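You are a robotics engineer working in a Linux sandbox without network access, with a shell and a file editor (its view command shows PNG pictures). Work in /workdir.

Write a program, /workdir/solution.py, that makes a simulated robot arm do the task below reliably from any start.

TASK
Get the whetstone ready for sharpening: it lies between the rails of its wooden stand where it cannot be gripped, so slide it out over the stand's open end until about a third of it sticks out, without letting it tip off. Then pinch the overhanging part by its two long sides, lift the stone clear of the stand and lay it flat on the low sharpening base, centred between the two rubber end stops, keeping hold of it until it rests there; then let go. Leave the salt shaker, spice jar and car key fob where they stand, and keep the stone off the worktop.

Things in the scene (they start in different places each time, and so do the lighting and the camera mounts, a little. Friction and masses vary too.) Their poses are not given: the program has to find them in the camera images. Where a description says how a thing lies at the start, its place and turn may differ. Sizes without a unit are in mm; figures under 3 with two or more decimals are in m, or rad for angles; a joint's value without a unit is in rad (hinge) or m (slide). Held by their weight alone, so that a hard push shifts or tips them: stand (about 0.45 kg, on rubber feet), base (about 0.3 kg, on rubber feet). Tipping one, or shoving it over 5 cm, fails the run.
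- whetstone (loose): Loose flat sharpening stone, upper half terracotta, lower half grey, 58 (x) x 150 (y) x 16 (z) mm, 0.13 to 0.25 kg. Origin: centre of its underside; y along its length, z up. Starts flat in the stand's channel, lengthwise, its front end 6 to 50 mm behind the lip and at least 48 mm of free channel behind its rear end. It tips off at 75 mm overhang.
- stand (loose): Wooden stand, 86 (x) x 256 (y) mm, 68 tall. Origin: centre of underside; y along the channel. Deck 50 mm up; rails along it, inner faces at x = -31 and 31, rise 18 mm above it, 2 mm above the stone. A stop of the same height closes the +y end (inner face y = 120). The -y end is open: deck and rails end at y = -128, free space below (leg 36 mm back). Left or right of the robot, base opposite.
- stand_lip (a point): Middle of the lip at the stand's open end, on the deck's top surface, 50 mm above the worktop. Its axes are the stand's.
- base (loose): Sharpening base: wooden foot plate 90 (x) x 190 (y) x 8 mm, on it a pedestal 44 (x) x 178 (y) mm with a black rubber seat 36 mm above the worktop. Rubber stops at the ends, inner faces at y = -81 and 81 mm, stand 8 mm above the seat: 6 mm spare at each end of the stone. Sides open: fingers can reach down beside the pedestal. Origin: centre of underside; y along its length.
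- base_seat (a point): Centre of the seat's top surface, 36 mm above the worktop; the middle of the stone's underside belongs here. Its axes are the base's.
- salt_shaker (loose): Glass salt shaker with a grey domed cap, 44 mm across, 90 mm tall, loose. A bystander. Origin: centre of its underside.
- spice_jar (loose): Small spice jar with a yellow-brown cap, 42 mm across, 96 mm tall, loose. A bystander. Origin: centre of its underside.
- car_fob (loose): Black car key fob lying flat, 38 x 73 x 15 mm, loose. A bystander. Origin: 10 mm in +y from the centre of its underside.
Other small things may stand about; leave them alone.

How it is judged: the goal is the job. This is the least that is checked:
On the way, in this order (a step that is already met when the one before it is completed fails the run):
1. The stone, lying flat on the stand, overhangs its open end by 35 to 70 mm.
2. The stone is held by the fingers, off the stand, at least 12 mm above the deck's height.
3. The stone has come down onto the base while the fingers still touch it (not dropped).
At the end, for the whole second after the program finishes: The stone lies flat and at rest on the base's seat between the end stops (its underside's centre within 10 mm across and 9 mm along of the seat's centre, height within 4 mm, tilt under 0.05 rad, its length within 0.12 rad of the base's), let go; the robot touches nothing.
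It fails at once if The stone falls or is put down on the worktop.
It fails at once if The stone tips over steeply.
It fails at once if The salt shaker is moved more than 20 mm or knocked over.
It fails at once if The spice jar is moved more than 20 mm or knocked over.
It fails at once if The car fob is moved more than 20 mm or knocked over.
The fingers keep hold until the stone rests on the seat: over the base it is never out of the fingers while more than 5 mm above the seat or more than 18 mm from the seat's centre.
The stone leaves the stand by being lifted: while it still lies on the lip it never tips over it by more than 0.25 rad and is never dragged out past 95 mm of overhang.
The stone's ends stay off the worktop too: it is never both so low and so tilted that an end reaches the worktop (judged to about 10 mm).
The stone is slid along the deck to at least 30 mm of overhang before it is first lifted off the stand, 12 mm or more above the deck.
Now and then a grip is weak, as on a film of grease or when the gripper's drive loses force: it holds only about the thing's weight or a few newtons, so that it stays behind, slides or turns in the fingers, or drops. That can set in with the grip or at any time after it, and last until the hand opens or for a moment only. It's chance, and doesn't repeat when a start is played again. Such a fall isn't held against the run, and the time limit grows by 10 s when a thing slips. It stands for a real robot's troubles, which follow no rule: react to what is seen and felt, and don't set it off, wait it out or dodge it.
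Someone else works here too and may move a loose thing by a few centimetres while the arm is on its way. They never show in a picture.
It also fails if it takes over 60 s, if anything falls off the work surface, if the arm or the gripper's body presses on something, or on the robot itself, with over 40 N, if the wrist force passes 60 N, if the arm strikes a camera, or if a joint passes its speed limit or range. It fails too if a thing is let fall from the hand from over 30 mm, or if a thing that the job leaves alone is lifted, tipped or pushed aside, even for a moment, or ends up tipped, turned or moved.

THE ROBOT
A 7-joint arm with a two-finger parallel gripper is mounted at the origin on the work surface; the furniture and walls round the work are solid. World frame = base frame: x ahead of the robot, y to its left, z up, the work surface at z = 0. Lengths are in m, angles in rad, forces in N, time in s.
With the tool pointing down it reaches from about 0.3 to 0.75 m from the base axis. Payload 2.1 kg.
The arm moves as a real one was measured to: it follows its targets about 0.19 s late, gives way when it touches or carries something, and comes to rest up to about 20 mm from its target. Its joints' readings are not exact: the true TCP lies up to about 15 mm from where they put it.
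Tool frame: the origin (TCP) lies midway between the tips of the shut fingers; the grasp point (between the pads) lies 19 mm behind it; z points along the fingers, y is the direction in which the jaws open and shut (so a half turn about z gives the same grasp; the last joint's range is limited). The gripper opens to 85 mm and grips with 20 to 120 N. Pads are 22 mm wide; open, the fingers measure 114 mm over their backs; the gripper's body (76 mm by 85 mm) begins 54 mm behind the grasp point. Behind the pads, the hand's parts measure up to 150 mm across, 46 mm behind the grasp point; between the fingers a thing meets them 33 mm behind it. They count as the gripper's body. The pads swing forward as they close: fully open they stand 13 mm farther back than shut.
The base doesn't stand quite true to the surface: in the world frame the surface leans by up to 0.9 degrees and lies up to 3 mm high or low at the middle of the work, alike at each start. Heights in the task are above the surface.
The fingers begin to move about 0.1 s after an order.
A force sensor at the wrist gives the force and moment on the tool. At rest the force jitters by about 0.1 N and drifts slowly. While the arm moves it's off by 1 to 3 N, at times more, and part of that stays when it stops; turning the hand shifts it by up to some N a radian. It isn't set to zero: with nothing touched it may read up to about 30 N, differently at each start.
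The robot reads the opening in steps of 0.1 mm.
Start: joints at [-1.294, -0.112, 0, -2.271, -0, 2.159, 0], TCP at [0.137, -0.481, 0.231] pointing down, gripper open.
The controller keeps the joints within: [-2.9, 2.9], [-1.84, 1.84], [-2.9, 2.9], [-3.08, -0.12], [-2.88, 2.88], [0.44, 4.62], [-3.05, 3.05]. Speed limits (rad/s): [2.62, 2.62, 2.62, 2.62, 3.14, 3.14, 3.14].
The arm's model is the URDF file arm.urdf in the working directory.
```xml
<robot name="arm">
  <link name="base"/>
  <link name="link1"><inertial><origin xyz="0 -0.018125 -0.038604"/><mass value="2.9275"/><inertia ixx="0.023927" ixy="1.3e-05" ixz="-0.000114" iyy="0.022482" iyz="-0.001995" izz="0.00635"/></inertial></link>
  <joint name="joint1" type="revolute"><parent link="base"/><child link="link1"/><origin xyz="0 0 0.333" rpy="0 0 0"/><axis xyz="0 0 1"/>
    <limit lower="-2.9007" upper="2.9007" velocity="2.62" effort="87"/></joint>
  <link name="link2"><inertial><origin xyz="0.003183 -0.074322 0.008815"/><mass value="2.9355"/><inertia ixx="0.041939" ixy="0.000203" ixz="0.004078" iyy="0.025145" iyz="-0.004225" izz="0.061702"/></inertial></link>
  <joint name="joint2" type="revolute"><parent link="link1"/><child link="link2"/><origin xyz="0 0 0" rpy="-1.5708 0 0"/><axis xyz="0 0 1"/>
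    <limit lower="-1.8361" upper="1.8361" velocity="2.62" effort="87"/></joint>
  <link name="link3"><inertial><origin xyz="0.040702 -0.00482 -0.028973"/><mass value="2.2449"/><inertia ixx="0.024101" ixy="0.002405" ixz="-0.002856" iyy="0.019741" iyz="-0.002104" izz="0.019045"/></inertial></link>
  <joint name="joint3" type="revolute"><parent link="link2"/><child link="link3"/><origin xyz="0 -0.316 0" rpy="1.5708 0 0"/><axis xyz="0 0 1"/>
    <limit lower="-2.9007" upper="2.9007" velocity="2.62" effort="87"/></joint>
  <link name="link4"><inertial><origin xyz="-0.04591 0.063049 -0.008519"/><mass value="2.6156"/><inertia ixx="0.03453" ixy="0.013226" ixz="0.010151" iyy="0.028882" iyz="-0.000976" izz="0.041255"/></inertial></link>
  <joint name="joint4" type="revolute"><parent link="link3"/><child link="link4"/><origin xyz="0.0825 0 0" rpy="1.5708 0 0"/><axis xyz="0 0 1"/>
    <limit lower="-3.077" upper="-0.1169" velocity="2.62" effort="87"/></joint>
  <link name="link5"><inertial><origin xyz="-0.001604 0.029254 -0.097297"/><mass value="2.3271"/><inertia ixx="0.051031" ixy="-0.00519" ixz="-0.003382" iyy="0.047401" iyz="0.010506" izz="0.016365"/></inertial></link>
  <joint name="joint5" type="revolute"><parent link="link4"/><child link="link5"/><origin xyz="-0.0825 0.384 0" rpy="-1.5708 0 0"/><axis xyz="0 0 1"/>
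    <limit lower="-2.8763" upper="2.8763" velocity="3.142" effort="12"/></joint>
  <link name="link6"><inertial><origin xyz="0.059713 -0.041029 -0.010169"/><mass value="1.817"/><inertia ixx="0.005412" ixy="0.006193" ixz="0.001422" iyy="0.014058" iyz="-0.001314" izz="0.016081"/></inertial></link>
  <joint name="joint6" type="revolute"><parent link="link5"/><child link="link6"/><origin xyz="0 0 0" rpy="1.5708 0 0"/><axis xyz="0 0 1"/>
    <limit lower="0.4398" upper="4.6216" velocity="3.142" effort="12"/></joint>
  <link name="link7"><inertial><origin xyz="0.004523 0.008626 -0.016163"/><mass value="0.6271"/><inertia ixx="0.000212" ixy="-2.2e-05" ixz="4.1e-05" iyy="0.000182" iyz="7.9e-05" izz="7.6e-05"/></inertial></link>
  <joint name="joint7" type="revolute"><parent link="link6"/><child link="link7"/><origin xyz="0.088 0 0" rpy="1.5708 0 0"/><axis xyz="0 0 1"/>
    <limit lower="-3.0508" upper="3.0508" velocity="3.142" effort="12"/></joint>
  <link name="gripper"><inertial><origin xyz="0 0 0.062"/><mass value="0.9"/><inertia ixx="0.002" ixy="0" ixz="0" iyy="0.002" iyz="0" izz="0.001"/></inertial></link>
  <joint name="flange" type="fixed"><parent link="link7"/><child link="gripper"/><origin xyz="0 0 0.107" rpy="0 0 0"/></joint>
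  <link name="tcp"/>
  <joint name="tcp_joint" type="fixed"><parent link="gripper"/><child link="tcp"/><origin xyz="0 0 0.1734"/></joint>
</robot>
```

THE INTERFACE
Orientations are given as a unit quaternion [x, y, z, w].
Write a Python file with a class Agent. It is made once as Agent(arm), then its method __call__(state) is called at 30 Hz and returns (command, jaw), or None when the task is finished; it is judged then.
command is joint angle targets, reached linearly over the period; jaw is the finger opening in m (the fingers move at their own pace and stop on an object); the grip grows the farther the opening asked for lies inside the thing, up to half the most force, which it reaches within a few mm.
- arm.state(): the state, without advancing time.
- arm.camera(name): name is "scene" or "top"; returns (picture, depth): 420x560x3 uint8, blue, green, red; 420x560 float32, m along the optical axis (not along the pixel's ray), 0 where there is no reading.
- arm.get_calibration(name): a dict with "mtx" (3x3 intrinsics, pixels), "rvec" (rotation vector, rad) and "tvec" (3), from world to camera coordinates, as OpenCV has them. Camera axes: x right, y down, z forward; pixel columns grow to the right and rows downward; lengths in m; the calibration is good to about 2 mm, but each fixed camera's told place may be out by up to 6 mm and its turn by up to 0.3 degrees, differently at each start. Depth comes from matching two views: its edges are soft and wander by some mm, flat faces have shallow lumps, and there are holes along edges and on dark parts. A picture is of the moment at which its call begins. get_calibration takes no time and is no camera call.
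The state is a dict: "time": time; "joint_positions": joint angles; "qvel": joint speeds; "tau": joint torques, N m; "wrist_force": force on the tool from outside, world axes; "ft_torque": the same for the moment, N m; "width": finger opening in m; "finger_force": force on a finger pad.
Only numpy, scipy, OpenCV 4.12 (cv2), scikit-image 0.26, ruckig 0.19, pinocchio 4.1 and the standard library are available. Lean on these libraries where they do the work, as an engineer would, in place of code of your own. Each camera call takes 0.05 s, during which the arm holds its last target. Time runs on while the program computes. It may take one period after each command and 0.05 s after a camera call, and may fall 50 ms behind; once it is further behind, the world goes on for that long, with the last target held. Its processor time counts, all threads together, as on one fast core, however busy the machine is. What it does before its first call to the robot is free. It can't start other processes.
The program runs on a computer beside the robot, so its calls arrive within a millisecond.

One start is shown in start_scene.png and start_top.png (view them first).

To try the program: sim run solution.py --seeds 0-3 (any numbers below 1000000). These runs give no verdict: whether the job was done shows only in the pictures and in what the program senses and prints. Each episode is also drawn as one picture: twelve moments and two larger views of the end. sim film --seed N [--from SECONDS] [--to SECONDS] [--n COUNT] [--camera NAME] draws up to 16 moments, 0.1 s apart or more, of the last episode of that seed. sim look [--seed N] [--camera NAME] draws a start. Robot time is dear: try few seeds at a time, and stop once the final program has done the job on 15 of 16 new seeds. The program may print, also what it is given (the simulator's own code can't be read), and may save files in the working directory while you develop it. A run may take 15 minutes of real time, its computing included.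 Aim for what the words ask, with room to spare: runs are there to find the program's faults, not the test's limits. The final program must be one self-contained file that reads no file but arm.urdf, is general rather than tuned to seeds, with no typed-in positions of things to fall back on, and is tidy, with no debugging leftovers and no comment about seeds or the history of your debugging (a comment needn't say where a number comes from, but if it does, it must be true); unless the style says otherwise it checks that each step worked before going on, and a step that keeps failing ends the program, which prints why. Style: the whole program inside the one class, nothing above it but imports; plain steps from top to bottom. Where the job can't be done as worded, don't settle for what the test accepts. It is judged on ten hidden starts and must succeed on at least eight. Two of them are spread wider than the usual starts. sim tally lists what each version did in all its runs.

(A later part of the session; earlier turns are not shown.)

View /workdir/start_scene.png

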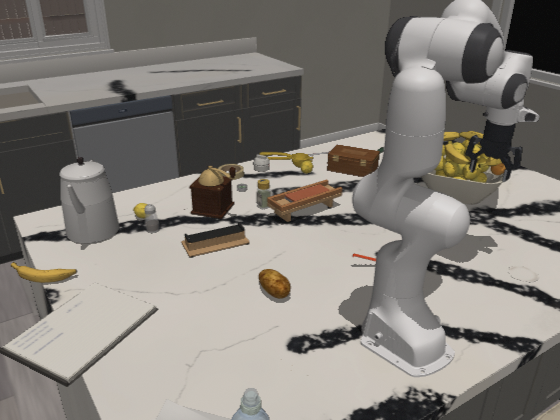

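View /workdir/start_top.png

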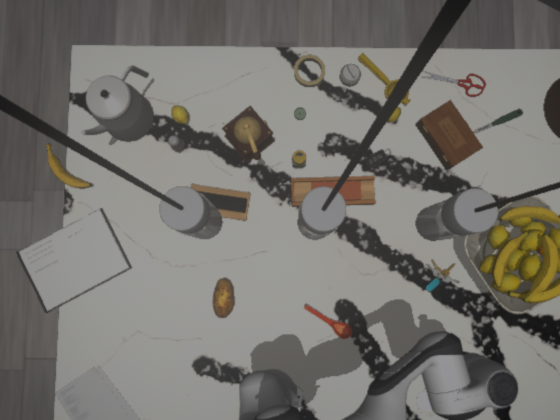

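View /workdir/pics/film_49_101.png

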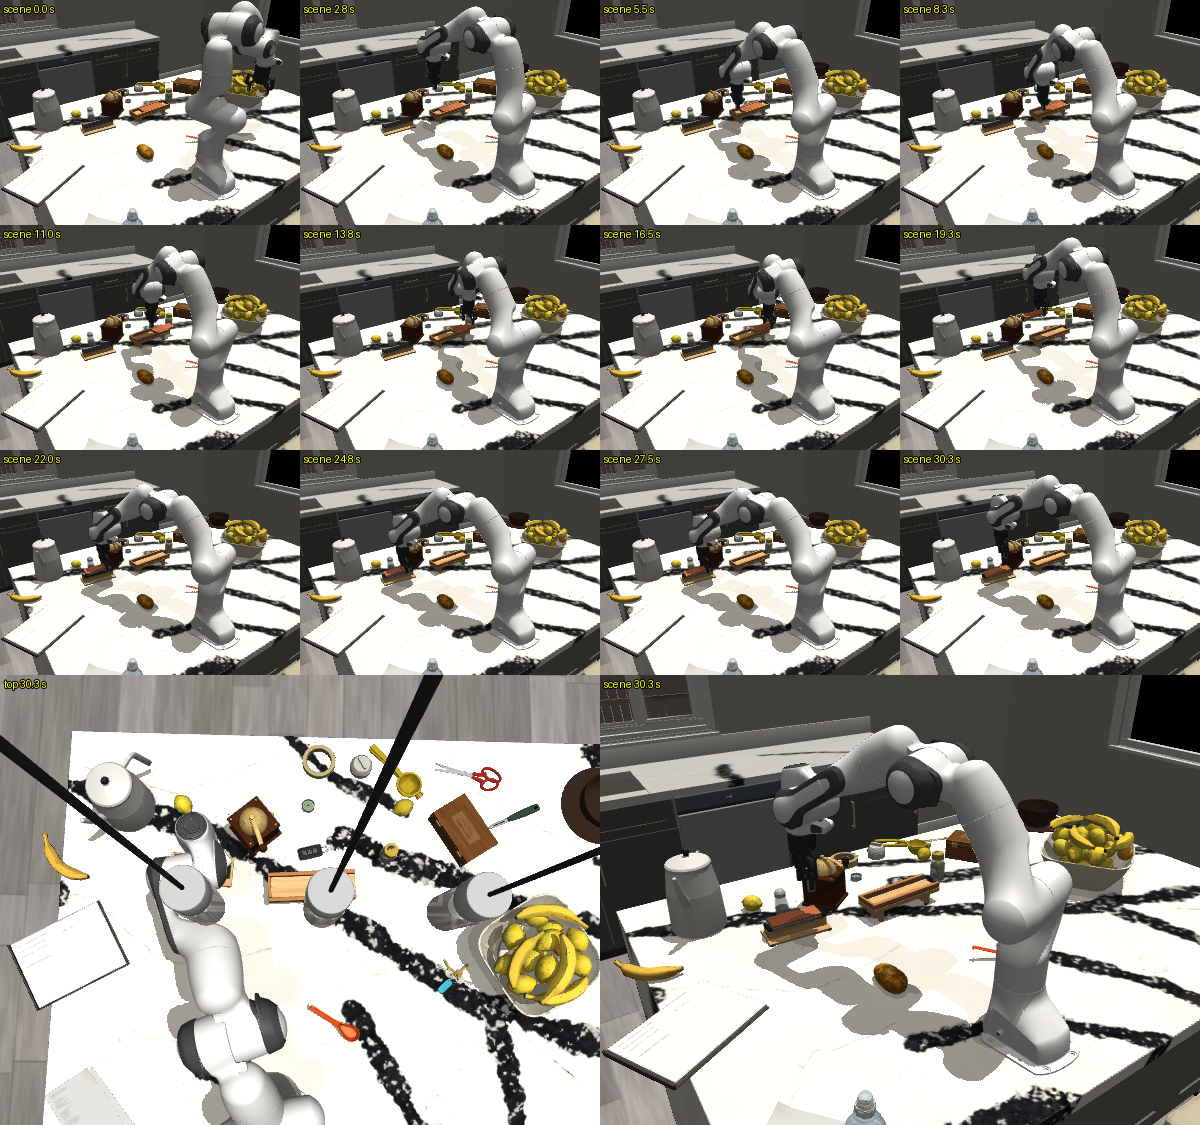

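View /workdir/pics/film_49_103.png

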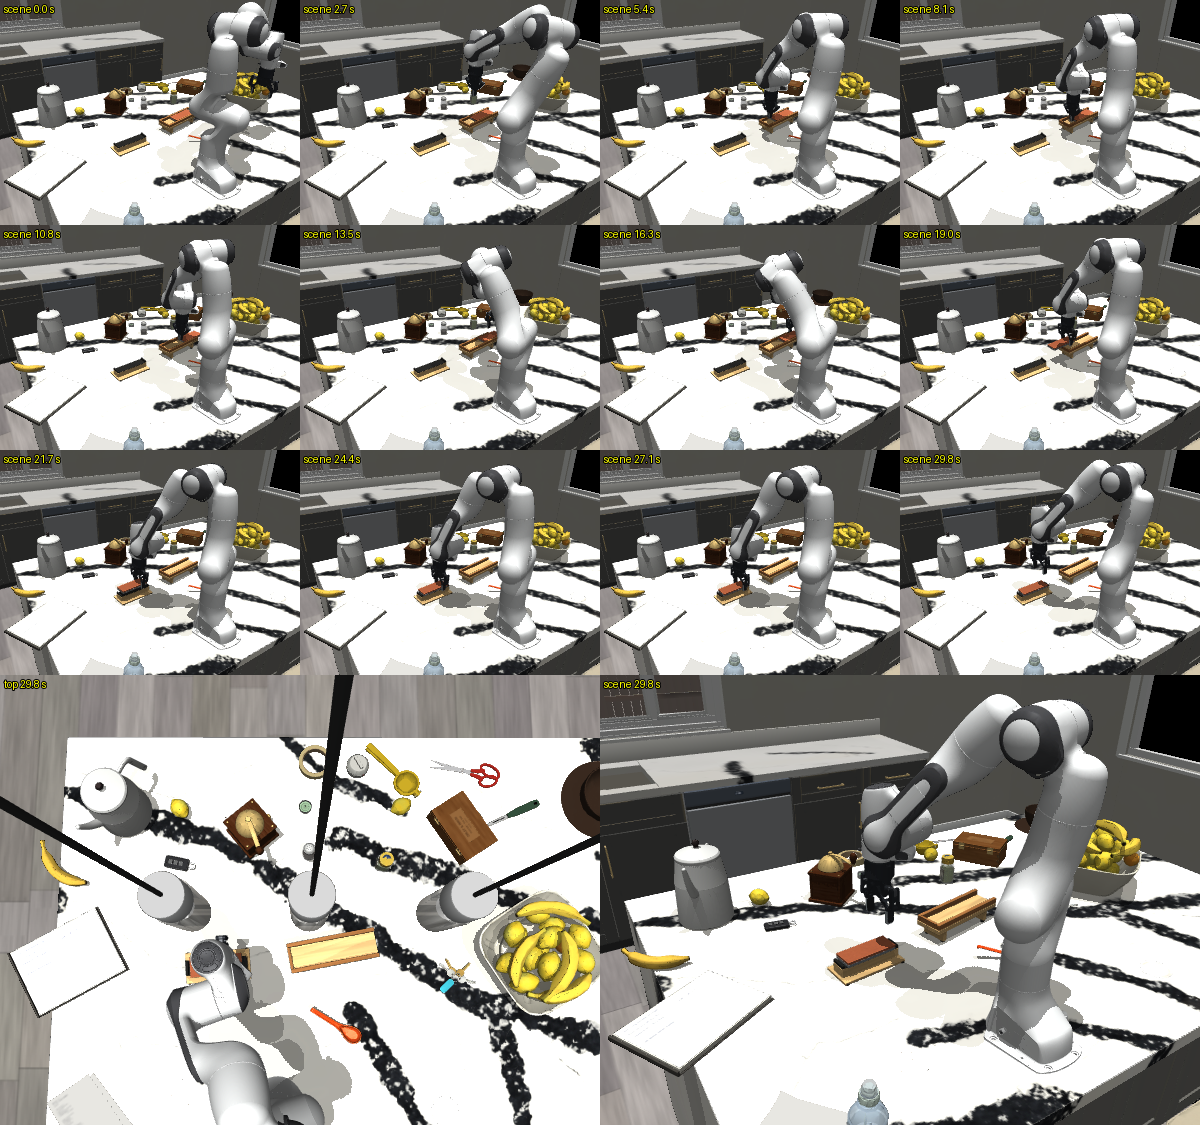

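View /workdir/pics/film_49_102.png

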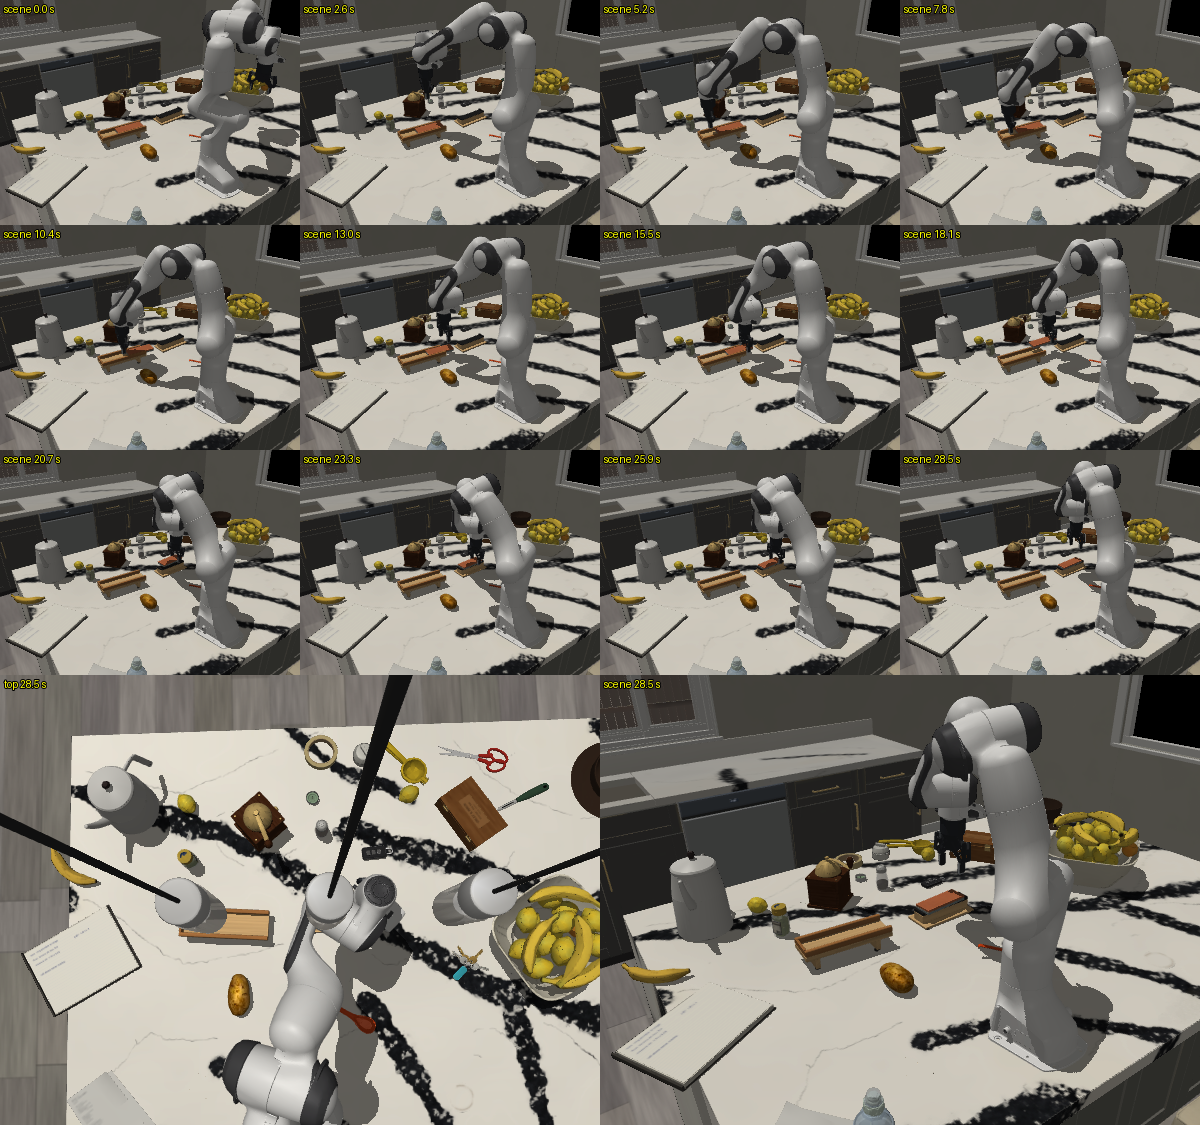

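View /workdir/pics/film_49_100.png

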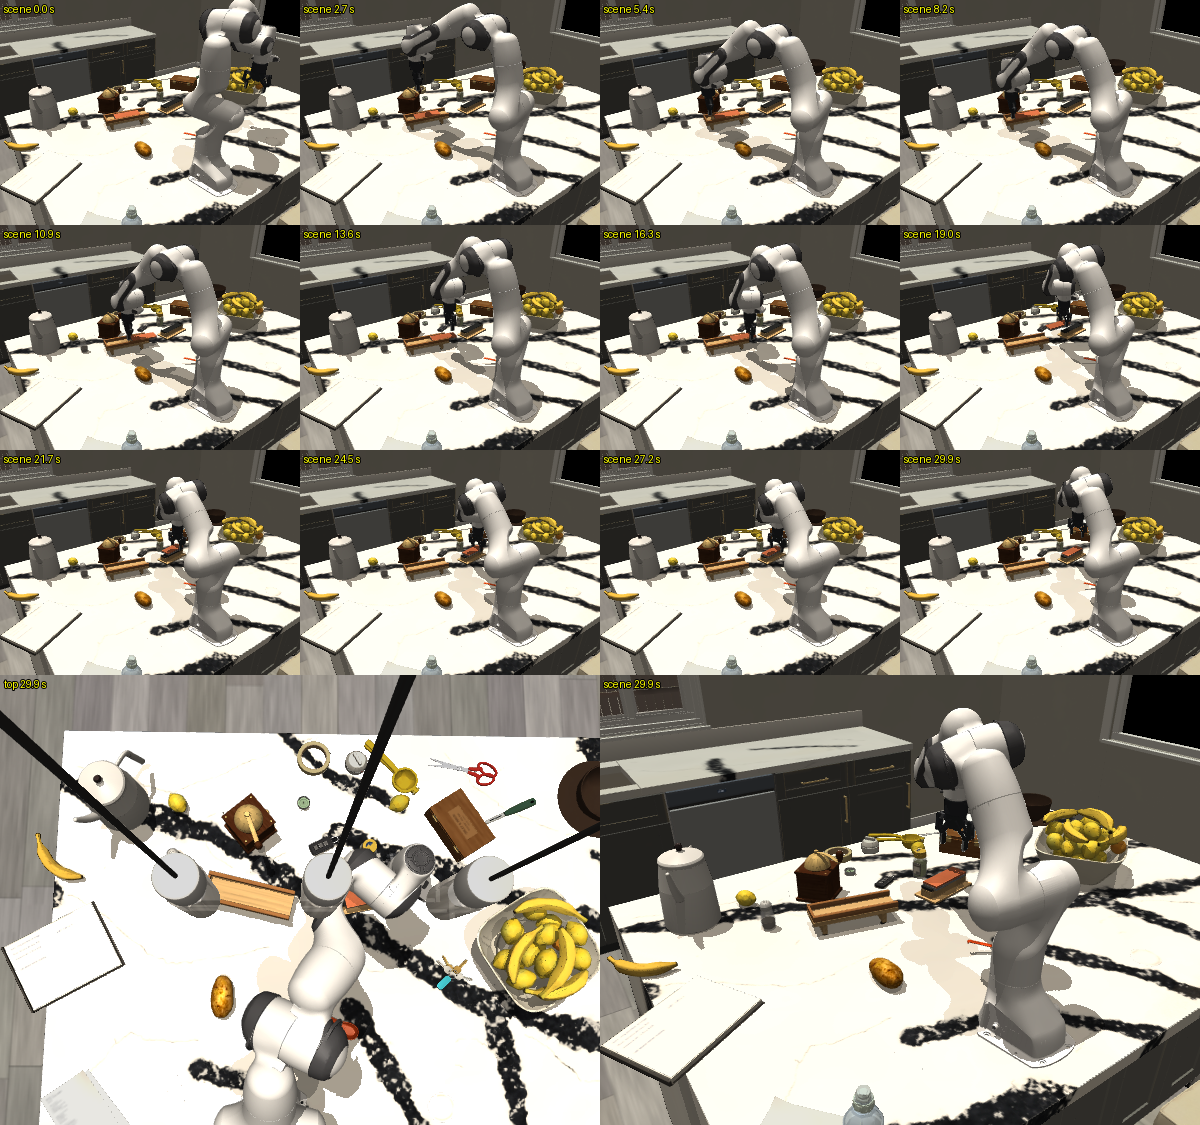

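```bash
cd /workdir && cat devtail.py; cat > away.py <<'EOF'

_B = Agent
class Agent(_B):
    def job(self):
        yield from _B.job(self)
        yield from self.move(self.hand_at_height(0.25))
        yield from self.travel(self.forward(np.array([-1.294, -0.112, 0, -2.271, -0, 2.159, 0])))
        yield from self.wait(0.3)
        self.look()
        self.fit({"base": self.ON_WORKTOP}, align=True)
        self.fit({"stone": self.FLAT}, (3, 2, 1, 1))
        s = self.pose["base"].actInv(self.pose["stone"])
        print("clear view", (s.translation * 1e3).round(1), round(s.rotation[1, 0], 3))
        ims = []
        for v in self.views:
            im = np.mean([self.arm.camera(v["name"])[0] for _ in range(4)], 0).astype(np.uint8)
            c = self.project(v, self.pose["base"].act(np.array([0, 0, .03]))[None])[0][0]
            ims.append(cv2.resize(cv2.getRectSubPix(im, (90, 70), tuple(map(float, c))), None, fx=7, fy=7, interpolation=cv2.INTER_CUBIC))
        cv2.imwrite("data/away_%d.png" % int(1e4 * self.pose["base"].translation[0]), np.hstack(ims))
EOF
cat noted.py devtail.py away.py > dev.py; rm -f data/away_*; sim run dev.py --seeds 101-103 | cut -c1-200; python3 -c "
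import cv2,glob,numpy as np
f=sorted(glob.glob('data/away_*'));print(f);cv2.imwrite('m.png',np.vstack([cv2.imread(x) for x in f]))"
```

```text


import pickle, time
np.set_printoptions(precision=1, suppress=True, linewidth=170)
_Base = Agent
class Agent(_Base):
    def __init__(s, arm):
        s.log, s.shots, s.notes = [], [], []
        class Tap:
            state = staticmethod(arm.state); get_calibration = staticmethod(arm.get_calibration)
            def camera(_, n):
                r = arm.camera(n); s.shots[-1].setdefault(n, []).append(r); return r
        super().__init__(Tap())
    def look(s):
        s.shots.append({'fits': []})
        super().look()
        for n in ('scene','top'):
            s.shots[-1][n]=[(s.shots[-1][n][0][0],(s.views[n=='top']['depth']*1e4).clip(0,65000).astype(np.uint16))]
        s.shots[-1].update(state=s.state, scene_cal=s.arm.get_calibration('scene'), top_cal=s.arm.get_calibration('top'), cams={n: c['pose'].homogeneous.copy() for n, c in s.cameras.items()}, before={n: p.homogeneous.copy() for n, p in s.pose.items()}, frame=getattr(s,'frame',pin.SE3.Identity()).homogeneous.copy(), grip=(pin.SE3.Identity() if s.grip is None else s.grip).homogeneous.copy(), colour=getattr(s,'stone_colour',None))
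    def fit(s, spreads, *a, **k):
        r = super().fit(spreads, *a, **k)
        s.shots[-1]['fits'].append((list(spreads), {n: p.homogeneous.copy() for n, p in s.pose.items()}, {n: c['pose'].homogeneous.copy() for n, c in s.cameras.items()}))
        return r
    def note(s, *a):
        f = lambda x: np.r_[x.translation, pin.rpy.matrixToRpy(x.rotation)] * 1e3 if isinstance(x, pin.SE3) else round(float(x), 4) if isinstance(x, float) else x
        print(f"{s.state['time']:5.1f}", *map(f, a))
    def __call__(s, st):
        try:
            r = super().__call__(st)
        except Exception:
            import traceback; print(traceback.format_exc()); r = None
        if r is not None:
            s.log.append((st, s.hand().homogeneous, s.forward(s.recent_joints[1]).homogeneous, s.jaw))
        if r is None or (st['time'] > 58 and not hasattr(s, 'saved')):
            s.saved = True
            fn = f'data/r_{int(time.time()*1000)%1000000000}.pkl'; print(fn)
            pickle.dump((s.log, s.shots), open(fn, 'wb'))
        return r
seed 101: ran (34.32 s, 1.52 s of it while the program computed)
  peaks (forces smoothed over 0.04 s; joint_speed as a share of its limit): {'wrist_N': 6.69, 'joint_speed': 0.62}
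  printed:
      4.4 track stand [615.3 -83.8   0.7   0.   -0.   54.1] 729.794
      4.4 overhang -43.0
      4.4 tips [-5.5 20.  -4.3] 14.9479 [-0.6 -3.3 -0.7]
      6.7 deck True -2.5774
     10.1 pushed 52.7087
     12.9 track stand [617.8 -85.8  -0.7   0.   -0.   50.9] 1232.793
     12.9    alt [617.8 -85.9  -0.7   0.   -0.   48. ] 1224.9149
     12.9 overhang 53.0
     16.1 grip 0.0572 63.5287 [-1.1 -0.7  1.7 -0.1  0.3  0. ] [  -43.7     0.    -10.5 -3140.3    -0.3 -1570.1]
     17.1 slip? 0.7082 0.7082 [ 0.   7.  -1.4 -0.   0.   0. ]
     17.1 track base [669.2 248.4  -1.   -0.   -0.  -73.5] 1738.8907
     17.1 carry 0.1923
     22.0 slip? 0.5521 0.5521 [ 0.   0.  -1.4 -0.   0.   0. ]
     22.0 held [-6.4 -1.3  0.6  1.1 -1.3  7.6]
     22.0 track base [669.5 248.9  -0.9  -0.   -0.  -70.2] 881.1066
     22.0 over base [-5.6 -2.1 57.4 -1.  -0.9  3. ]
     24.4 slip? 0.7275 0.7275 [-0.3  0.  -1.4  0.   0.   0. ]
     24.4 held [ 0.1 -1.1  1.2  3.4 -1.1  0.6]
     24.4 track base [669.7 248.8  -1.2  -0.   -0.  -68. ] 730.4393
     24.4    alt [669.9 248.9  -1.3  -0.   -0.  -64.4] 734.8135
     24.4 touchdown True 1.0 [-0.1 -0.9  2.5]
     25.7 stop at 4.6525
     28.9 track base [668.5 248.5  -0.5  -0.   -0.  -66.4] 839.8851
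     28.9    alt [668.4 248.5  -0.3  -0.    0.  -62.5] 848.1615
     28.9 final [ 4.8 -0.8 36.2  0.5 -2.7 17. ] 0.6549
    The stone lies on the base.
    clear view [ 7.3  0.1 37.1] 0.036
    data/r_227032790.pkl
seed 102: ran (37.4 s, 2.03 s of it while the program computed)
  peaks (forces smoothed over 0.04 s; joint_speed as a share of its limit): {'wrist_N': 7.17, 'joint_speed': 0.58}; upsets: ['base was moved 26 mm at 2.0 s']
  printed:
      4.7 track stand [ 481.8  190.7    7.3   -0.     0.  -106.4] 156.8997
      4.7    alt [497.5 186.4  -2.4   0.   -0.  -84.6] 1084.2644
      4.7 overhang -10.0
      4.7 tips [ -9.9   4.7 -11.8] 28.4092 [-3.3  1.4 -1.3]
      7.0 deck True -4.3483
      9.8 pushed 53.0703
     12.6 track stand [499.  184.4  -4.1   0.   -0.  -91.9] 1240.4528
     12.6 overhang 52.0
    Setback: a finger came down on something.
     17.4 track base [ 530.6 -174.7  -12.5    0.    -0.    63.8] 575.5355
     17.4    alt [ 515.1 -164.9   -3.8   -0.     0.    45.7] 1373.0731
     17.4 track stand [498.3 184.8  -3.7   0.    0.  -95.1] 1237.8609
     17.4 loose [ 484.3   80.5   50.2    9.7   14.  -130.9] [ 484.    80.7   50.4    8.9   15.2 -132.5] [86.9 90.4]
     17.4 track stand [497.6 185.1  -3.3   0.    0.  -97.9] 1267.2895
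     17.4 overhang 53.0
     17.4 tips [4.8 3.1 2.4] 20.0706 [ 6.6 -7.2 -2.4]
     21.4 grip 0.0573 63.0384 [ 0.5  0.3  1.3  0.1 -0.  -0. ] [  -43.     -0.    -10.7  3140.4     0.1 -1571.5]
     22.3 slip? 0.8254 0.8399 [ -0.    6.6   1.3 -60.    0.   -0. ]
     22.3 track base [ 515.1 -165.    -3.2   -0.     0.    44.9] 1388.286
     22.3    alt [ 515.2 -165.2   -4.4   -0.     0.    45.2] 1389.0301
     22.3 carry 0.088
     25.8 slip? 0.7116 0.7116 [-0.   7.  -1.7  0.   0.  -0. ]
     25.8 held [ 1.5  1.   0.7  2.2 -2.6 -3.3]
     25.8 track base [ 514.4 -161.2   -1.4   -0.     0.    47.2] 753.7207
     25.8    alt [ 513.7 -160.2   -0.3   -0.    -0.    41.3] 764.7218
     25.8 over base [ 2.5 -2.4 57.   3.6 -2.8 -6.5]
     28.0 slip? 0.7501 0.7501 [ 0.1  7.  -1.6 -0.   0.  -0. ]
     28.0 held [-1.2  0.5 -0.2  0.6 -2.5 -0.1]
     28.0 track base [ 513.1 -160.6   -1.    -0.    -0.    45.2] 602.4982
     28.0    alt [ 512.5 -160.    -0.4   -0.    -0.    35.1] 618.1447
     28.0 touchdown True -1.0 [0.4 0.2 1.2]
     29.4 stop at 6.02
     32.6 track base [ 512.1 -160.6   -0.9   -0.    -0.    48.1] 649.757
     32.6    alt [ 513.7 -161.7   -2.    -0.    -0.    50.5] 652.3832
     32.6 final [ 5.1 -1.7 36.7 -0.4  1.6 43.1] 0.6475
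    The stone lies on the base.
    clear view [ 4.9 -1.3 37.2] 0.048
    data/r_227034992.pkl
seed 103: ran (40.92 s, 1.95 s of it while the program computed)
  peaks (forces smoothed over 0.04 s; joint_speed as a share of its limit): {'wrist_N': 14.84, 'joint_speed': 0.64}; upsets: ['base was moved 18 mm at 26.2 s']
  printed:
      4.5 track stand [ 430.7 -163.6    0.4    0.    -0.   181.9] 1107.6158
      4.5 overhang -29.0
      4.5 tips [-3.6 -3.  -5.4] 40.0832 [-4.1 -1.2 -2.9]
      6.9 deck True 0.6726
     10.0 pushed 52.9934
     12.8 track stand [ 431.4 -164.2   -0.2    0.    -0.   181.3] 1226.2505
     12.8 overhang 46.0
     16.0 grip 0.0577 18.821 [-0.7 -0.3  1.4 -0.1  0.3  0.2] [  -50.2     0.    -10.9 -3141.3     0.1 -1569.4]
    Setback: the grip has lost its force.
     19.3 track base [387.7 188.9  -0.2   0.   -0.   80. ] 2741.3452
     19.3 track stand [ 432.4 -164.1   -0.2    0.    -0.   190.8] 1426.7318
     19.3 loose [ 452.  -263.1   51.8    2.2   -9.6  192.4] [ 451.6 -262.2   52.4   -2.1   11.9  181.1] [76.5 73.6]
     19.3 track stand [ 432.6 -164.2   -0.2    0.    -0.   192.9] 1430.0809
     19.3 overhang 46.0
     19.3 tips [-0.2  4.7 -2.1] 25.8045 [ 0.8 -5.8  2.1]
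     23.2 grip 0.057 63.6851 [-0.1 -0.4  0.4 -0.1  0.1  0. ] [  -50.7     0.    -10.5 -3139.9    -0.7 -1571. ]
     24.2 slip? 0.5958 0.5958 [-0.   7.  -1.4 -0.  -0.   0. ]
     24.2 track base [387.7 188.9  -0.2   0.   -0.   80.2] 2750.3858
     24.2 carry 0.088
     28.4 slip? 0.6386 0.7532 [ -0.   -0.5   1.5 -60.    0.    0. ]
     28.4 slipped [ -7.   -6.4   3.6 -21.8   1.3  -1.9]
     28.4 held [-6.9 -5.9  2.6 -0.2  0.6 -0.2]
     28.4 track base [387.3 171.8   0.2   0.   -0.   80.7] 1182.7431
     28.4    alt [387.2 171.4  -0.1  -0.   -0.   83.3] 1174.5766
     28.4 over base [-4.6 10.8 60.2 -0.9  0.8 -2.6]
     31.0 slip? 0.9877 0.9877 [-0.   7.  -1.4  0.   0.  -0. ]
     31.0 held [0.3 0.2 1.2 0.9 1.5 3.7]
     31.0 track base [388.  170.8  -0.8   0.   -0.   83.4] 1004.4607
     31.0    alt [388.3 170.7  -1.3   0.   -0.   80.7] 1023.1552
     31.0 touchdown True 1.0 [0.2 1.5 2.8]
     32.4 stop at 5.3007
     35.6 track base [387.5 171.1  -0.7   0.   -0.   83.1] 1079.7742
     35.6 final [ 0.9  0.6 38.7  1.1  0.4  8.6] 0.8038
    The stone lies on the base.
    clear view [ 1.8  0.5 38.4] 0.017
    data/r_227040173.pkl
seed 101 drawn, picture: /workdir/pics/film_52_101.png
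seed 102 drawn, picture: /workdir/pics/film_52_102.png
seed 103 drawn, picture: /workdir/pics/film_52_103.png
3 run
['data/away_3872.png', 'data/away_5110.png', 'data/away_6680.png']
```

View /workdir/m.png

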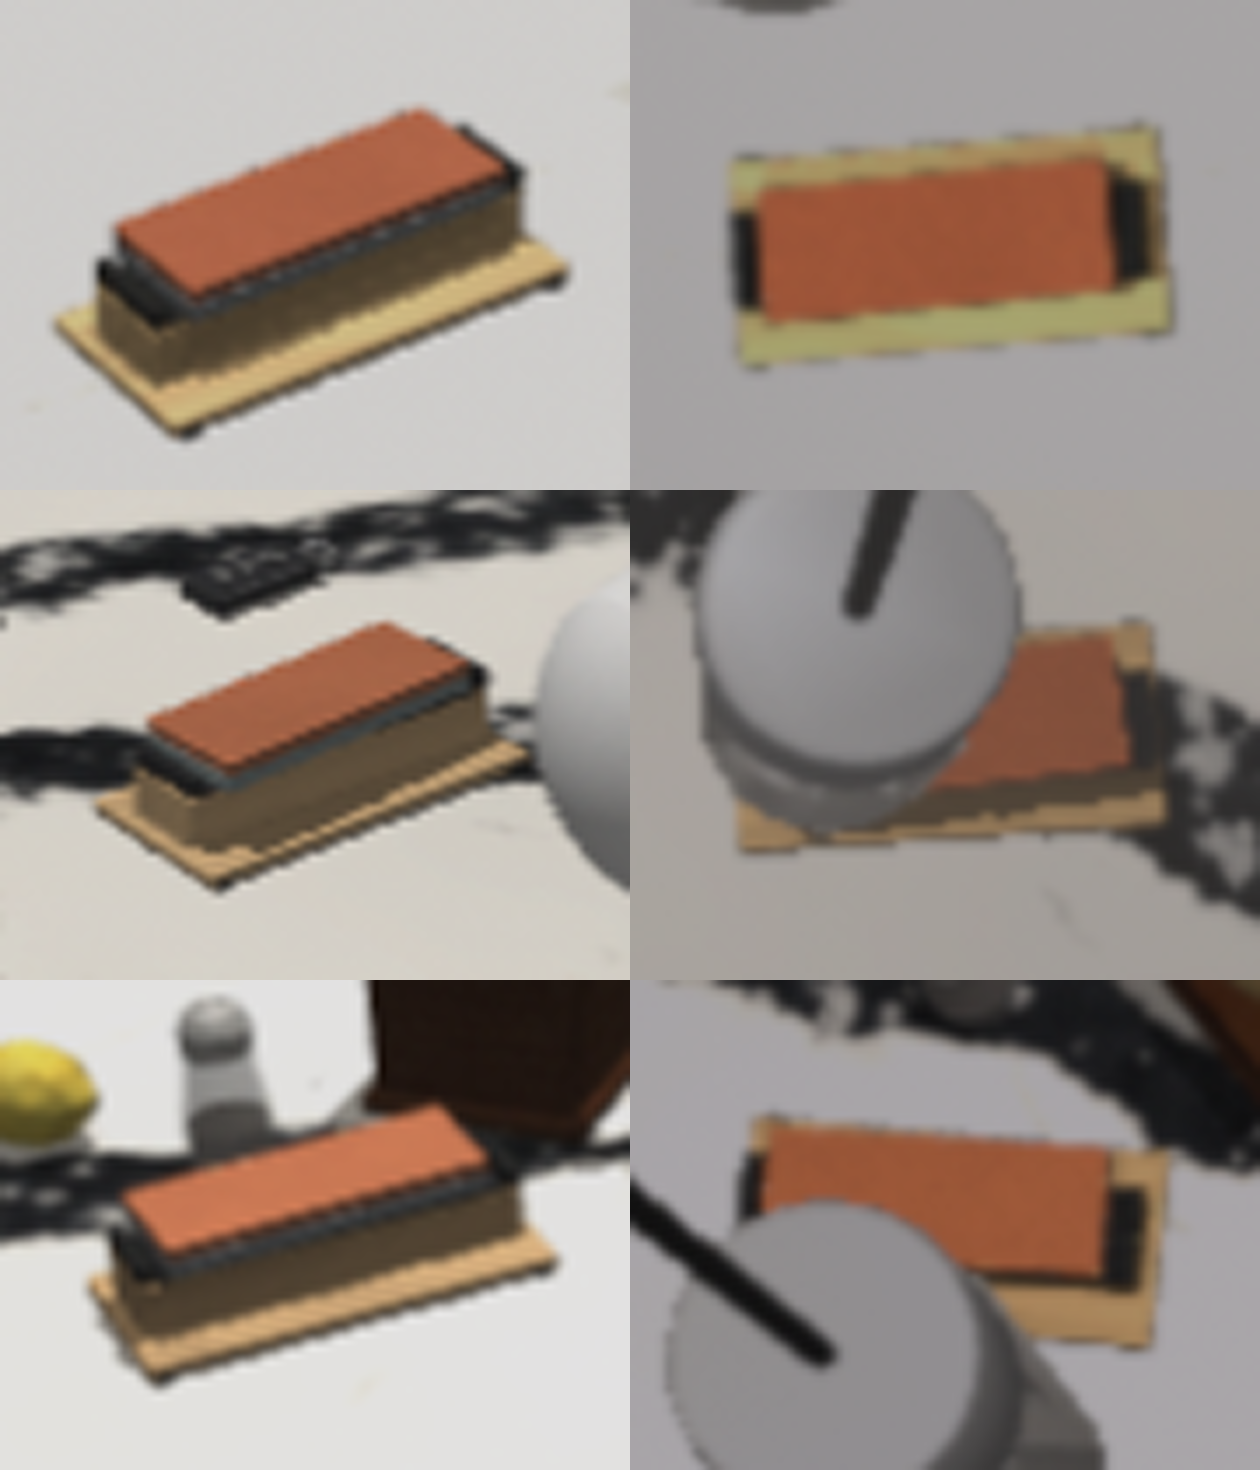

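```bash
cd /workdir && ls data/r_*.pkl | wc -l; cat > an.py <<'EOF'
import pickle,glob,numpy as np,pinocchio as pin,cv2,os
np.set_printoptions(precision=1,suppress=True,linewidth=170)
for f in sorted(glob.glob('data/r_*.pkl'),key=os.path.getmtime):
    try: log,shots=pickle.load(open(f,'rb'))
    except Exception as e: continue
    out=[]
    for sh in shots:
        for names,poses,_ in sh.get('fits',[]):
            if names==['stone'] and 'fingers' not in poses and 'base' in poses:
                r=pin.SE3(poses['base']).actInv(pin.SE3(poses['stone']))
                if np.abs(r.translation-[0,0,.036]).max()<.015: out.append((sh['state']['time'],r,poses['base'][:2,3]))
    if out:
        t,r,b=out[0]; print(f,round(t,1),b*1e3,r.translation*1e3,round(1e3*r.rotation[1,0]*r.rotation[0,0]))
EOF
python3 an.py
python3 - <<'EOF'
import pickle,numpy as np,cv2,pinocchio as pin
np.set_printoptions(precision=2,suppress=True,linewidth=170)
log,shots=pickle.load(open('/workdir/data/r_227032790.pkl','rb'))
for st,h,g,j in log:
    if 22.5<st['time']<28.2 and int(round(st['time']*30))%3==0: print(round(st['time'],2),h[:3,3]*1e3,np.array(st['wrist_force']),np.array(st['ft_torque']),round(st['width']*1e3,1))
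ims=[]
for sh in shots[-4:-1]:
    P=pin.SE3(sh['cams']['scene']);p=P.actInv(sh['before']['base'][:3,3]+[0,0,.04]);K=np.array(sh['scene_cal']['mtx']);c=(K@p)[:2]/p[2]
    ims.append(cv2.resize(cv2.getRectSubPix(sh['scene'][0][0],(80,50),tuple(map(float,c))),None,fx=9,fy=9,interpolation=cv2.INTER_CUBIC))
cv2.imwrite('/workdir/m.png',np.vstack(ims))
EOF
```

View /workdir/m.png

```text
31
data/r_224768536.pkl 30.1 [571.5 225.1] [-5.5 -1.6 39.2] 51
data/r_224771081.pkl 29.4 [ 586.4 -229.6] [ 1.3  2.8 35.8] 0
data/r_224772849.pkl 32.0 [648.5 239.1] [-1.1  1.4 36.6] 12
data/r_224773692.pkl 31.6 [542.4 211.2] [-2.7 -0.2 38.6] 5
data/r_224966184.pkl 35.7 [562.7  71.2] [-1.4 -1.1 36.5] 8
data/r_225007647.pkl 26.0 [469.3 -55.6] [ 1.2 -5.  36.9] 25
data/r_225052436.pkl 26.6 [554.1 168. ] [ 0.5 -6.5 35.8] 19
data/r_225462220.pkl 26.0 [517.7 101.8] [-0.1 -1.9 35.3] 35
data/r_225524941.pkl 29.5 [390.1 155.4] [-2.3 -5.5 36.5] -3
data/r_225703668.pkl 41.7 [518.  101.2] [-3.2 -0.9 36.4] -8
data/r_225756381.pkl 35.3 [ 458. -103.] [ 0.5  0.2 37. ] -4
data/r_225957068.pkl 27.2 [553.2 168.6] [ 3.4 -4.1 35.6] 12
data/r_226041552.pkl 43.6 [519.7 186.9] [ 0.2 -1.3 37.9] 8
data/r_226099741.pkl 34.1 [612.1 -64.5] [ 1.1  0.1 36.7] 4
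data/r_226267549.pkl 28.4 [465.  261.8] [-2.5 -9.  41.6] 29
data/r_226333530.pkl 37.3 [ 538.7 -315.2] [ 0.3  6.6 38.9] -30
data/r_226426738.pkl 39.0 [526.6 187.3] [-3.2  2.7 37.4] -2
data/r_226513268.pkl 39.0 [541.9 212.9] [-2.   2.6 37.1] -7
data/r_226682460.pkl 42.0 [461.1 247.8] [-0.9 -0.4 38. ] 7
data/r_226738583.pkl 34.1 [ 538.8 -314.4] [-0.7 -0.  38.4] -3
data/r_227032790.pkl 28.9 [668.5 248.5] [ 4.8 -0.8 36.2] 17
data/r_227034992.pkl 32.6 [ 512.1 -160.6] [ 5.1 -1.7 36.7] 43
data/r_227040173.pkl 35.6 [387.5 171.1] [ 0.9  0.6 38.7] 9
22.59 [666.3  205.57  39.36] [ 7.4  -9.82 -5.02] [ 0.17 -0.06  0.48] 57.2
22.69 [666.81 205.64  38.57] [ 6.77 -9.72 -4.02] [ 0.17 -0.02  0.47] 57.2
22.79 [666.88 205.67  38.82] [ 6.81 -9.54 -4.21] [ 0.14 -0.02  0.48] 57.2
22.89 [666.79 205.65  38.78] [ 6.66 -9.69 -4.54] [ 0.15 -0.    0.47] 57.2
22.99 [666.73 205.63  38.69] [ 6.68 -9.73 -3.87] [ 0.17 -0.04  0.47] 57.2
23.09 [666.39 205.51  37.81] [  6.7  -10.01  -4.59] [ 0.18 -0.03  0.48] 57.2
23.19 [665.79 205.31  36.17] [ 5.87 -9.97 -4.46] [ 0.17 -0.01  0.45] 57.2
23.29 [665.72 205.35  34.42] [ 6.43 -9.63 -4.81] [ 0.19 -0.03  0.46] 57.2
23.39 [665.76 205.33  32.85] [  6.58 -10.01  -4.51] [ 0.16 -0.02  0.46] 57.2
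23.49 [665.68 205.24  31.48] [ 6.45 -9.53 -4.8 ] [ 0.17 -0.01  0.47] 57.2
23.59 [665.8  205.22  30.21] [  6.65 -10.19  -4.47] [ 0.18 -0.03  0.49] 57.2
23.69 [665.78 205.3   28.83] [ 6.97 -9.95 -4.47] [ 0.17 -0.02  0.49] 57.2
23.79 [665.75 205.27  27.48] [  5.94 -10.13  -3.89] [0.17 0.07 0.51] 57.2
23.89 [665.73 205.21  26.7 ] [  5.89 -10.34  -3.06] [0.22 0.14 0.55] 57.2
23.99 [665.85 205.24  26.31] [  5.42 -10.12  -2.84] [0.26 0.19 0.57] 57.2
24.09 [666.08 205.39  25.78] [  3.51 -10.89   1.35] [0.12 0.69 0.64] 57.2
24.19 [666.19 204.33  26.99] [  4.76 -10.68   0.05] [0.19 0.41 0.59] 57.2
```

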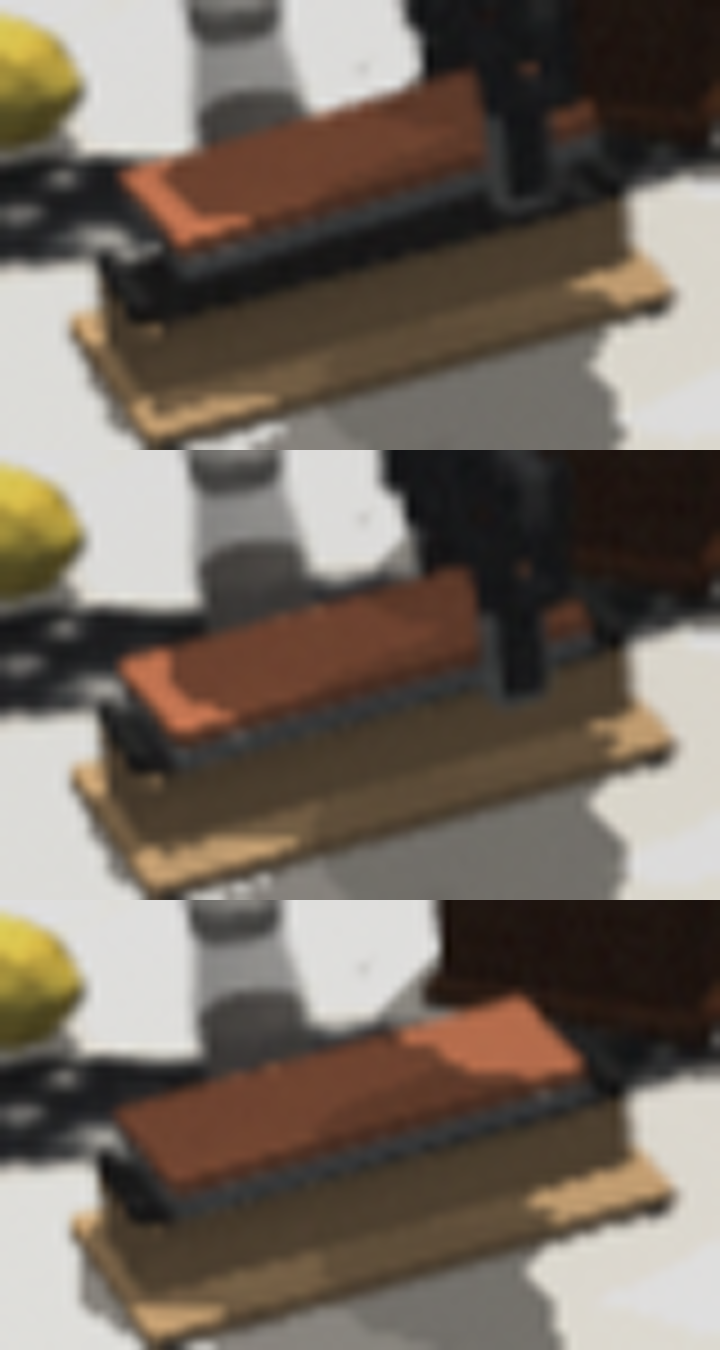

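```bash
cd /workdir && python3 - <<'EOF'
import pickle,numpy as np
np.set_printoptions(precision=2,suppress=True,linewidth=170)
log,shots=pickle.load(open('data/r_227034992.pkl','rb'))
for st,h,g,j in log:
    if 13.3<st['time']<15.2: print(round(st['time'],2),h[:3,3]*1e3,np.array(st['wrist_force']),np.array(st['ft_torque']),round(st['width']*1e3,1))
log,shots=pickle.load(open('data/r_227040173.pkl','rb'))
F=np.array([l[0]['wrist_force'] for l in log]);T=np.array([l[0]['time'] for l in log])
d=np.linalg.norm(F-np.median(F,0),axis=1);i=d.argmax();print(T[i])
for st,h,g,j in log[i-14:i+14]: print(round(st['time'],2),h[:3,3]*1e3,g[:3,3]*1e3,np.array(st['wrist_force']),np.array(st['ft_torque']),round(st['width']*1e3,1))
EOF
```

```text
13.32 [485.18  36.62  69.02] [ 5.7  -4.18 -1.24] [-0.01 -0.11  0.02] 85.0
13.35 [485.22  36.6   68.62] [ 5.72 -4.44 -1.28] [-0.05 -0.1   0.03] 85.0
13.38 [485.25  36.63  68.57] [ 5.53 -4.14 -0.99] [-0.   -0.06  0.03] 85.0
13.42 [485.31  36.63  68.62] [ 6.21 -4.19 -0.97] [-0.03 -0.09  0.03] 85.0
13.45 [485.32  36.64  68.62] [ 6.1  -4.19 -0.65] [-0.02 -0.11  0.02] 85.0
13.48 [485.32  36.64  68.62] [ 6.11 -4.25 -0.79] [-0.04 -0.08  0.02] 85.0
13.52 [485.3   36.63  68.59] [ 5.67 -3.97 -0.92] [-0.03 -0.09  0.02] 85.0
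13.55 [485.27  36.61  68.52] [ 5.8  -4.16 -0.43] [-0.02 -0.11  0.03] 85.0
13.58 [485.18  36.55  68.28] [ 5.35 -4.16 -0.29] [-0.02 -0.06  0.02] 85.0
13.62 [485.12  36.48  67.82] [ 5.58 -4.   -0.68] [-0.01 -0.09  0.03] 85.0
13.65 [485.12  36.38  67.15] [ 5.76 -4.15 -0.04] [-0.04 -0.07  0.02] 85.0
13.68 [485.18  36.27  66.3 ] [ 5.63 -4.19 -0.25] [-0.02 -0.08  0.02] 85.0
13.72 [485.27  36.16  65.26] [ 5.95 -4.22 -0.49] [-0.   -0.07  0.03] 85.0
13.75 [485.35  36.06  64.04] [ 5.44 -4.3  -0.76] [-0.04 -0.08  0.03] 85.0
13.78 [485.4   36.01  62.69] [ 5.61 -4.66 -0.51] [-0.04 -0.07  0.02] 85.0
13.82 [485.4   36.    61.32] [ 5.69 -4.5  -0.54] [-0.02 -0.09  0.03] 85.0
13.85 [485.39  36.05  60.02] [ 5.51 -4.33 -0.62] [-0.03 -0.09  0.02] 85.0
13.88 [485.39  36.13  58.79] [ 5.81 -4.11 -0.53] [-0.02 -0.08  0.02] 85.0
13.92 [485.41  36.23  57.61] [ 5.77 -4.66 -0.39] [-0.02 -0.09  0.01] 85.0
13.95 [485.46  36.33  56.49] [ 6.07 -4.2  -0.58] [-0.03 -0.08  0.05] 85.0
13.98 [485.51  36.41  55.4 ] [ 6.1  -4.15 -0.62] [-0.02 -0.09  0.03] 85.0
14.02 [485.55  36.46  54.32] [ 6.24 -4.52 -0.72] [-0.02 -0.08  0.02] 85.0
14.05 [485.58  36.47  53.23] [ 5.8  -4.21 -0.73] [-0.02 -0.08  0.01] 85.0
14.08 [485.59  36.45  52.12] [ 6.18 -3.91 -1.15] [-0.02 -0.08  0.01] 85.0
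14.12 [485.6   36.39  51.  ] [ 6.38 -4.06 -0.61] [-0.03 -0.09  0.04] 85.0
14.15 [485.61  36.34  49.86] [ 5.91 -4.29  0.48] [-0.04 -0.01  0.01] 85.0
14.18 [485.62  36.23  48.81] [ 5.18 -5.09  0.81] [-0.22  0.15  0.08] 85.0
14.22 [485.6   36.08  47.89] [ 5.32 -5.88  2.32] [-0.36  0.22  0.11] 85.0
14.25 [485.66  35.87  47.14] [ 5.35 -5.43  2.49] [-0.35  0.22  0.09] 85.0
14.28 [485.75  35.63  46.48] [ 5.25 -5.25  2.72] [-0.41  0.28  0.11] 85.0
14.32 [485.8   35.36  45.83] [ 5.38 -5.89  2.71] [-0.43  0.32  0.13] 85.0
14.35 [485.78  35.08  45.12] [ 4.73 -6.52  2.66] [-0.52  0.33  0.14] 85.0
14.38 [485.62  34.74  44.48] [ 5.98 -6.58  1.05] [-0.53  0.09  0.12] 85.0
14.42 [485.47  34.52  44.32] [ 5.33 -6.14  0.08] [-0.4   0.1   0.09] 85.0
14.45 [485.62  34.48  44.62] [ 5.45 -5.24  0.49] [-0.23  0.11  0.08] 85.0
14.48 [485.82  34.55  45.12] [ 5.77 -4.95  0.81] [-0.15  0.13  0.06] 85.0
14.52 [486.1   34.77  45.8 ] [ 6.25 -4.63  1.17] [-0.14  0.14  0.07] 85.0
14.55 [486.3   35.09  46.54] [ 5.56 -4.43  1.37] [-0.08  0.09  0.05] 85.0
14.58 [486.46  35.41  47.26] [ 6.09 -4.25  1.2 ] [0.02 0.07 0.03] 85.0
14.62 [486.57  35.69  47.88] [ 6.04 -3.73  1.07] [0.08 0.04 0.01] 85.0
14.65 [486.7   35.93  48.35] [ 6.14 -3.94  1.79] [0.1  0.03 0.02] 85.0
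14.68 [486.81  36.05  48.56] [ 5.85 -3.92  1.95] [0.04 0.07 0.03] 85.0
14.72 [486.79  36.06  48.54] [ 5.79 -4.7   0.92] [-0.08  0.05  0.05] 85.0
14.75 [486.75  36.04  48.46] [ 5.8  -4.68  1.44] [-0.08  0.02  0.04] 85.0
14.78 [486.73  36.03  48.42] [ 6.12 -4.69  1.73] [-0.07  0.03  0.04] 85.0
14.82 [486.73  36.03  48.42] [ 5.96 -4.96  1.51] [-0.1   0.02  0.05] 85.0
14.85 [486.73  36.03  48.42] [ 6.15 -4.92  1.75] [-0.09  0.04  0.06] 85.0
14.88 [486.73  36.03  48.42] [ 5.96 -5.09  1.6 ] [-0.1   0.05  0.05] 85.0
14.92 [486.73  36.03  48.42] [ 5.68 -4.85  1.35] [-0.1   0.03  0.05] 85.0
14.95 [486.73  36.03  48.42] [ 5.86 -4.9   1.57] [-0.1   0.05  0.06] 85.0
14.98 [486.72  36.03  48.41] [ 5.87 -4.73  1.49] [-0.12  0.06  0.05] 85.0
15.02 [486.73  36.02  48.42] [ 5.6  -4.92  1.45] [-0.11  0.04  0.05] 85.0
15.05 [486.72  36.02  48.42] [ 6.   -5.11  1.72] [-0.11  0.05  0.04] 85.0
15.08 [486.72  36.    48.4 ] [ 6.02 -4.82  1.63] [-0.1   0.06  0.06] 85.0
15.12 [486.7   35.99  48.37] [ 5.98 -4.92  1.52] [-0.12  0.05  0.05] 85.0
15.15 [486.68  35.97  48.33] [ 5.65 -4.68  1.55] [-0.13  0.04  0.04] 85.0
15.18 [486.65  35.96  48.28] [ 5.87 -4.96  1.67] [-0.12  0.04  0.06] 85.0
6.9167
6.45 [416.38 -84.    59.29] [416.01 -83.97  58.92] [1.66 0.09 7.1 ] [-0.12  0.09  0.02] 0.0
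6.48 [416.38 -84.02  58.55] [416.01 -83.97  58.19] [1.9  0.16 6.94] [-0.12  0.1   0.03] 0.0
6.52 [416.38 -84.03  57.81] [416.01 -83.97  57.45] [1.8  0.06 7.1 ] [-0.12  0.09  0.04] 0.0
6.55 [416.37 -84.04  57.05] [416.01 -83.97  56.72] [ 1.35 -0.16  6.87] [-0.12  0.1   0.04] 0.0
6.58 [416.34 -84.04  56.3 ] [416.01 -83.97  55.99] [ 1.4  -0.52  6.98] [-0.13  0.11  0.04] 0.0
6.62 [416.31 -84.04  55.55] [416.01 -83.97  55.25] [ 1.36 -0.55  6.56] [-0.11  0.1   0.03] 0.0
6.65 [416.3  -84.03  54.8 ] [416.01 -83.97  54.52] [ 1.43 -0.27  7.26] [-0.14  0.1   0.04] 0.0
6.68 [416.3  -84.02  54.08] [416.01 -83.97  53.79] [ 1.15 -0.54  7.05] [-0.12  0.1   0.04] 0.0
6.72 [416.32 -84.02  53.35] [416.01 -83.97  53.05] [ 1.36 -0.73  7.12] [-0.11  0.09  0.03] 0.0
6.75 [416.33 -84.02  52.62] [416.01 -83.97  52.32] [ 1.03 -0.76  7.04] [-0.13  0.09  0.02] 0.0
6.78 [416.33 -84.02  51.89] [416.01 -83.97  51.59] [ 1.03 -0.52  7.39] [-0.12  0.1   0.02] 0.0
6.82 [416.33 -84.02  51.16] [416.01 -83.97  50.85] [ 1.33 -0.5   7.05] [-0.12  0.1   0.04] 0.0
6.85 [416.32 -84.02  50.42] [416.01 -83.97  50.12] [ 1.2  -0.2   7.34] [-0.11  0.08  0.02] 0.0
6.88 [416.36 -84.01  50.39] [416.01 -83.97  50.39] [-2.67  1.21 22.5 ] [0.28 1.15 0.01] 0.0
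6.92 [416.56 -83.87  50.37] [416.01 -83.97  50.39] [-5.71 -2.45 22.66] [-0.82  2.21  0.05] 0.0
6.95 [416.58 -83.97  50.44] [416.01 -83.97  50.39] [-5.64 -0.41 19.91] [-0.13  2.11  0.05] 0.0
6.98 [416.61 -83.99  50.5 ] [416.01 -83.97  50.41] [-5.04 -0.2  18.47] [-0.03  1.93  0.04] 0.0
7.02 [416.48 -84.    50.69] [416.01 -83.97  50.56] [ 0.9  -0.48  8.04] [-0.15  0.32  0.03] -0.0
7.05 [416.48 -84.08  51.  ] [416.01 -83.97  50.89] [1.41 0.05 6.69] [-0.12  0.09  0.03] -0.0
7.08 [416.61 -84.22  51.48] [416.01 -83.97  51.43] [1.33 0.46 6.49] [-0.11  0.08  0.03] 0.0
7.12 [416.75 -84.33  52.14] [416.01 -83.97  52.13] [1.12 0.05 7.22] [-0.1   0.1   0.02] 0.0
7.15 [416.82 -84.37  52.91] [416.01 -83.97  52.96] [ 1.43 -0.09  7.2 ] [-0.13  0.08  0.02] 0.0
7.18 [416.79 -84.35  53.73] [416.01 -83.97  53.82] [ 1.33 -0.19  7.19] [-0.12  0.09  0.03] 0.0
7.22 [416.7  -84.31  54.54] [416.01 -83.97  54.64] [ 1.48 -0.23  6.71] [-0.1   0.08  0.03] 0.0
7.25 [416.59 -84.29  55.26] [416.01 -83.97  55.35] [ 1.73 -0.25  6.85] [-0.13  0.1   0.02] 0.0
7.28 [416.51 -84.29  55.83] [416.01 -83.97  55.88] [ 1.74 -0.31  7.2 ] [-0.11  0.1   0.03] 0.0
7.32 [416.49 -84.3   56.2 ] [416.01 -83.97  56.22] [ 1.78 -0.36  7.39] [-0.11  0.09  0.03] 0.0
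7.35 [416.49 -84.3   56.33] [416.01 -83.97  56.36] [ 1.65 -0.47  7.08] [-0.1   0.09  0.04] 0.0
```

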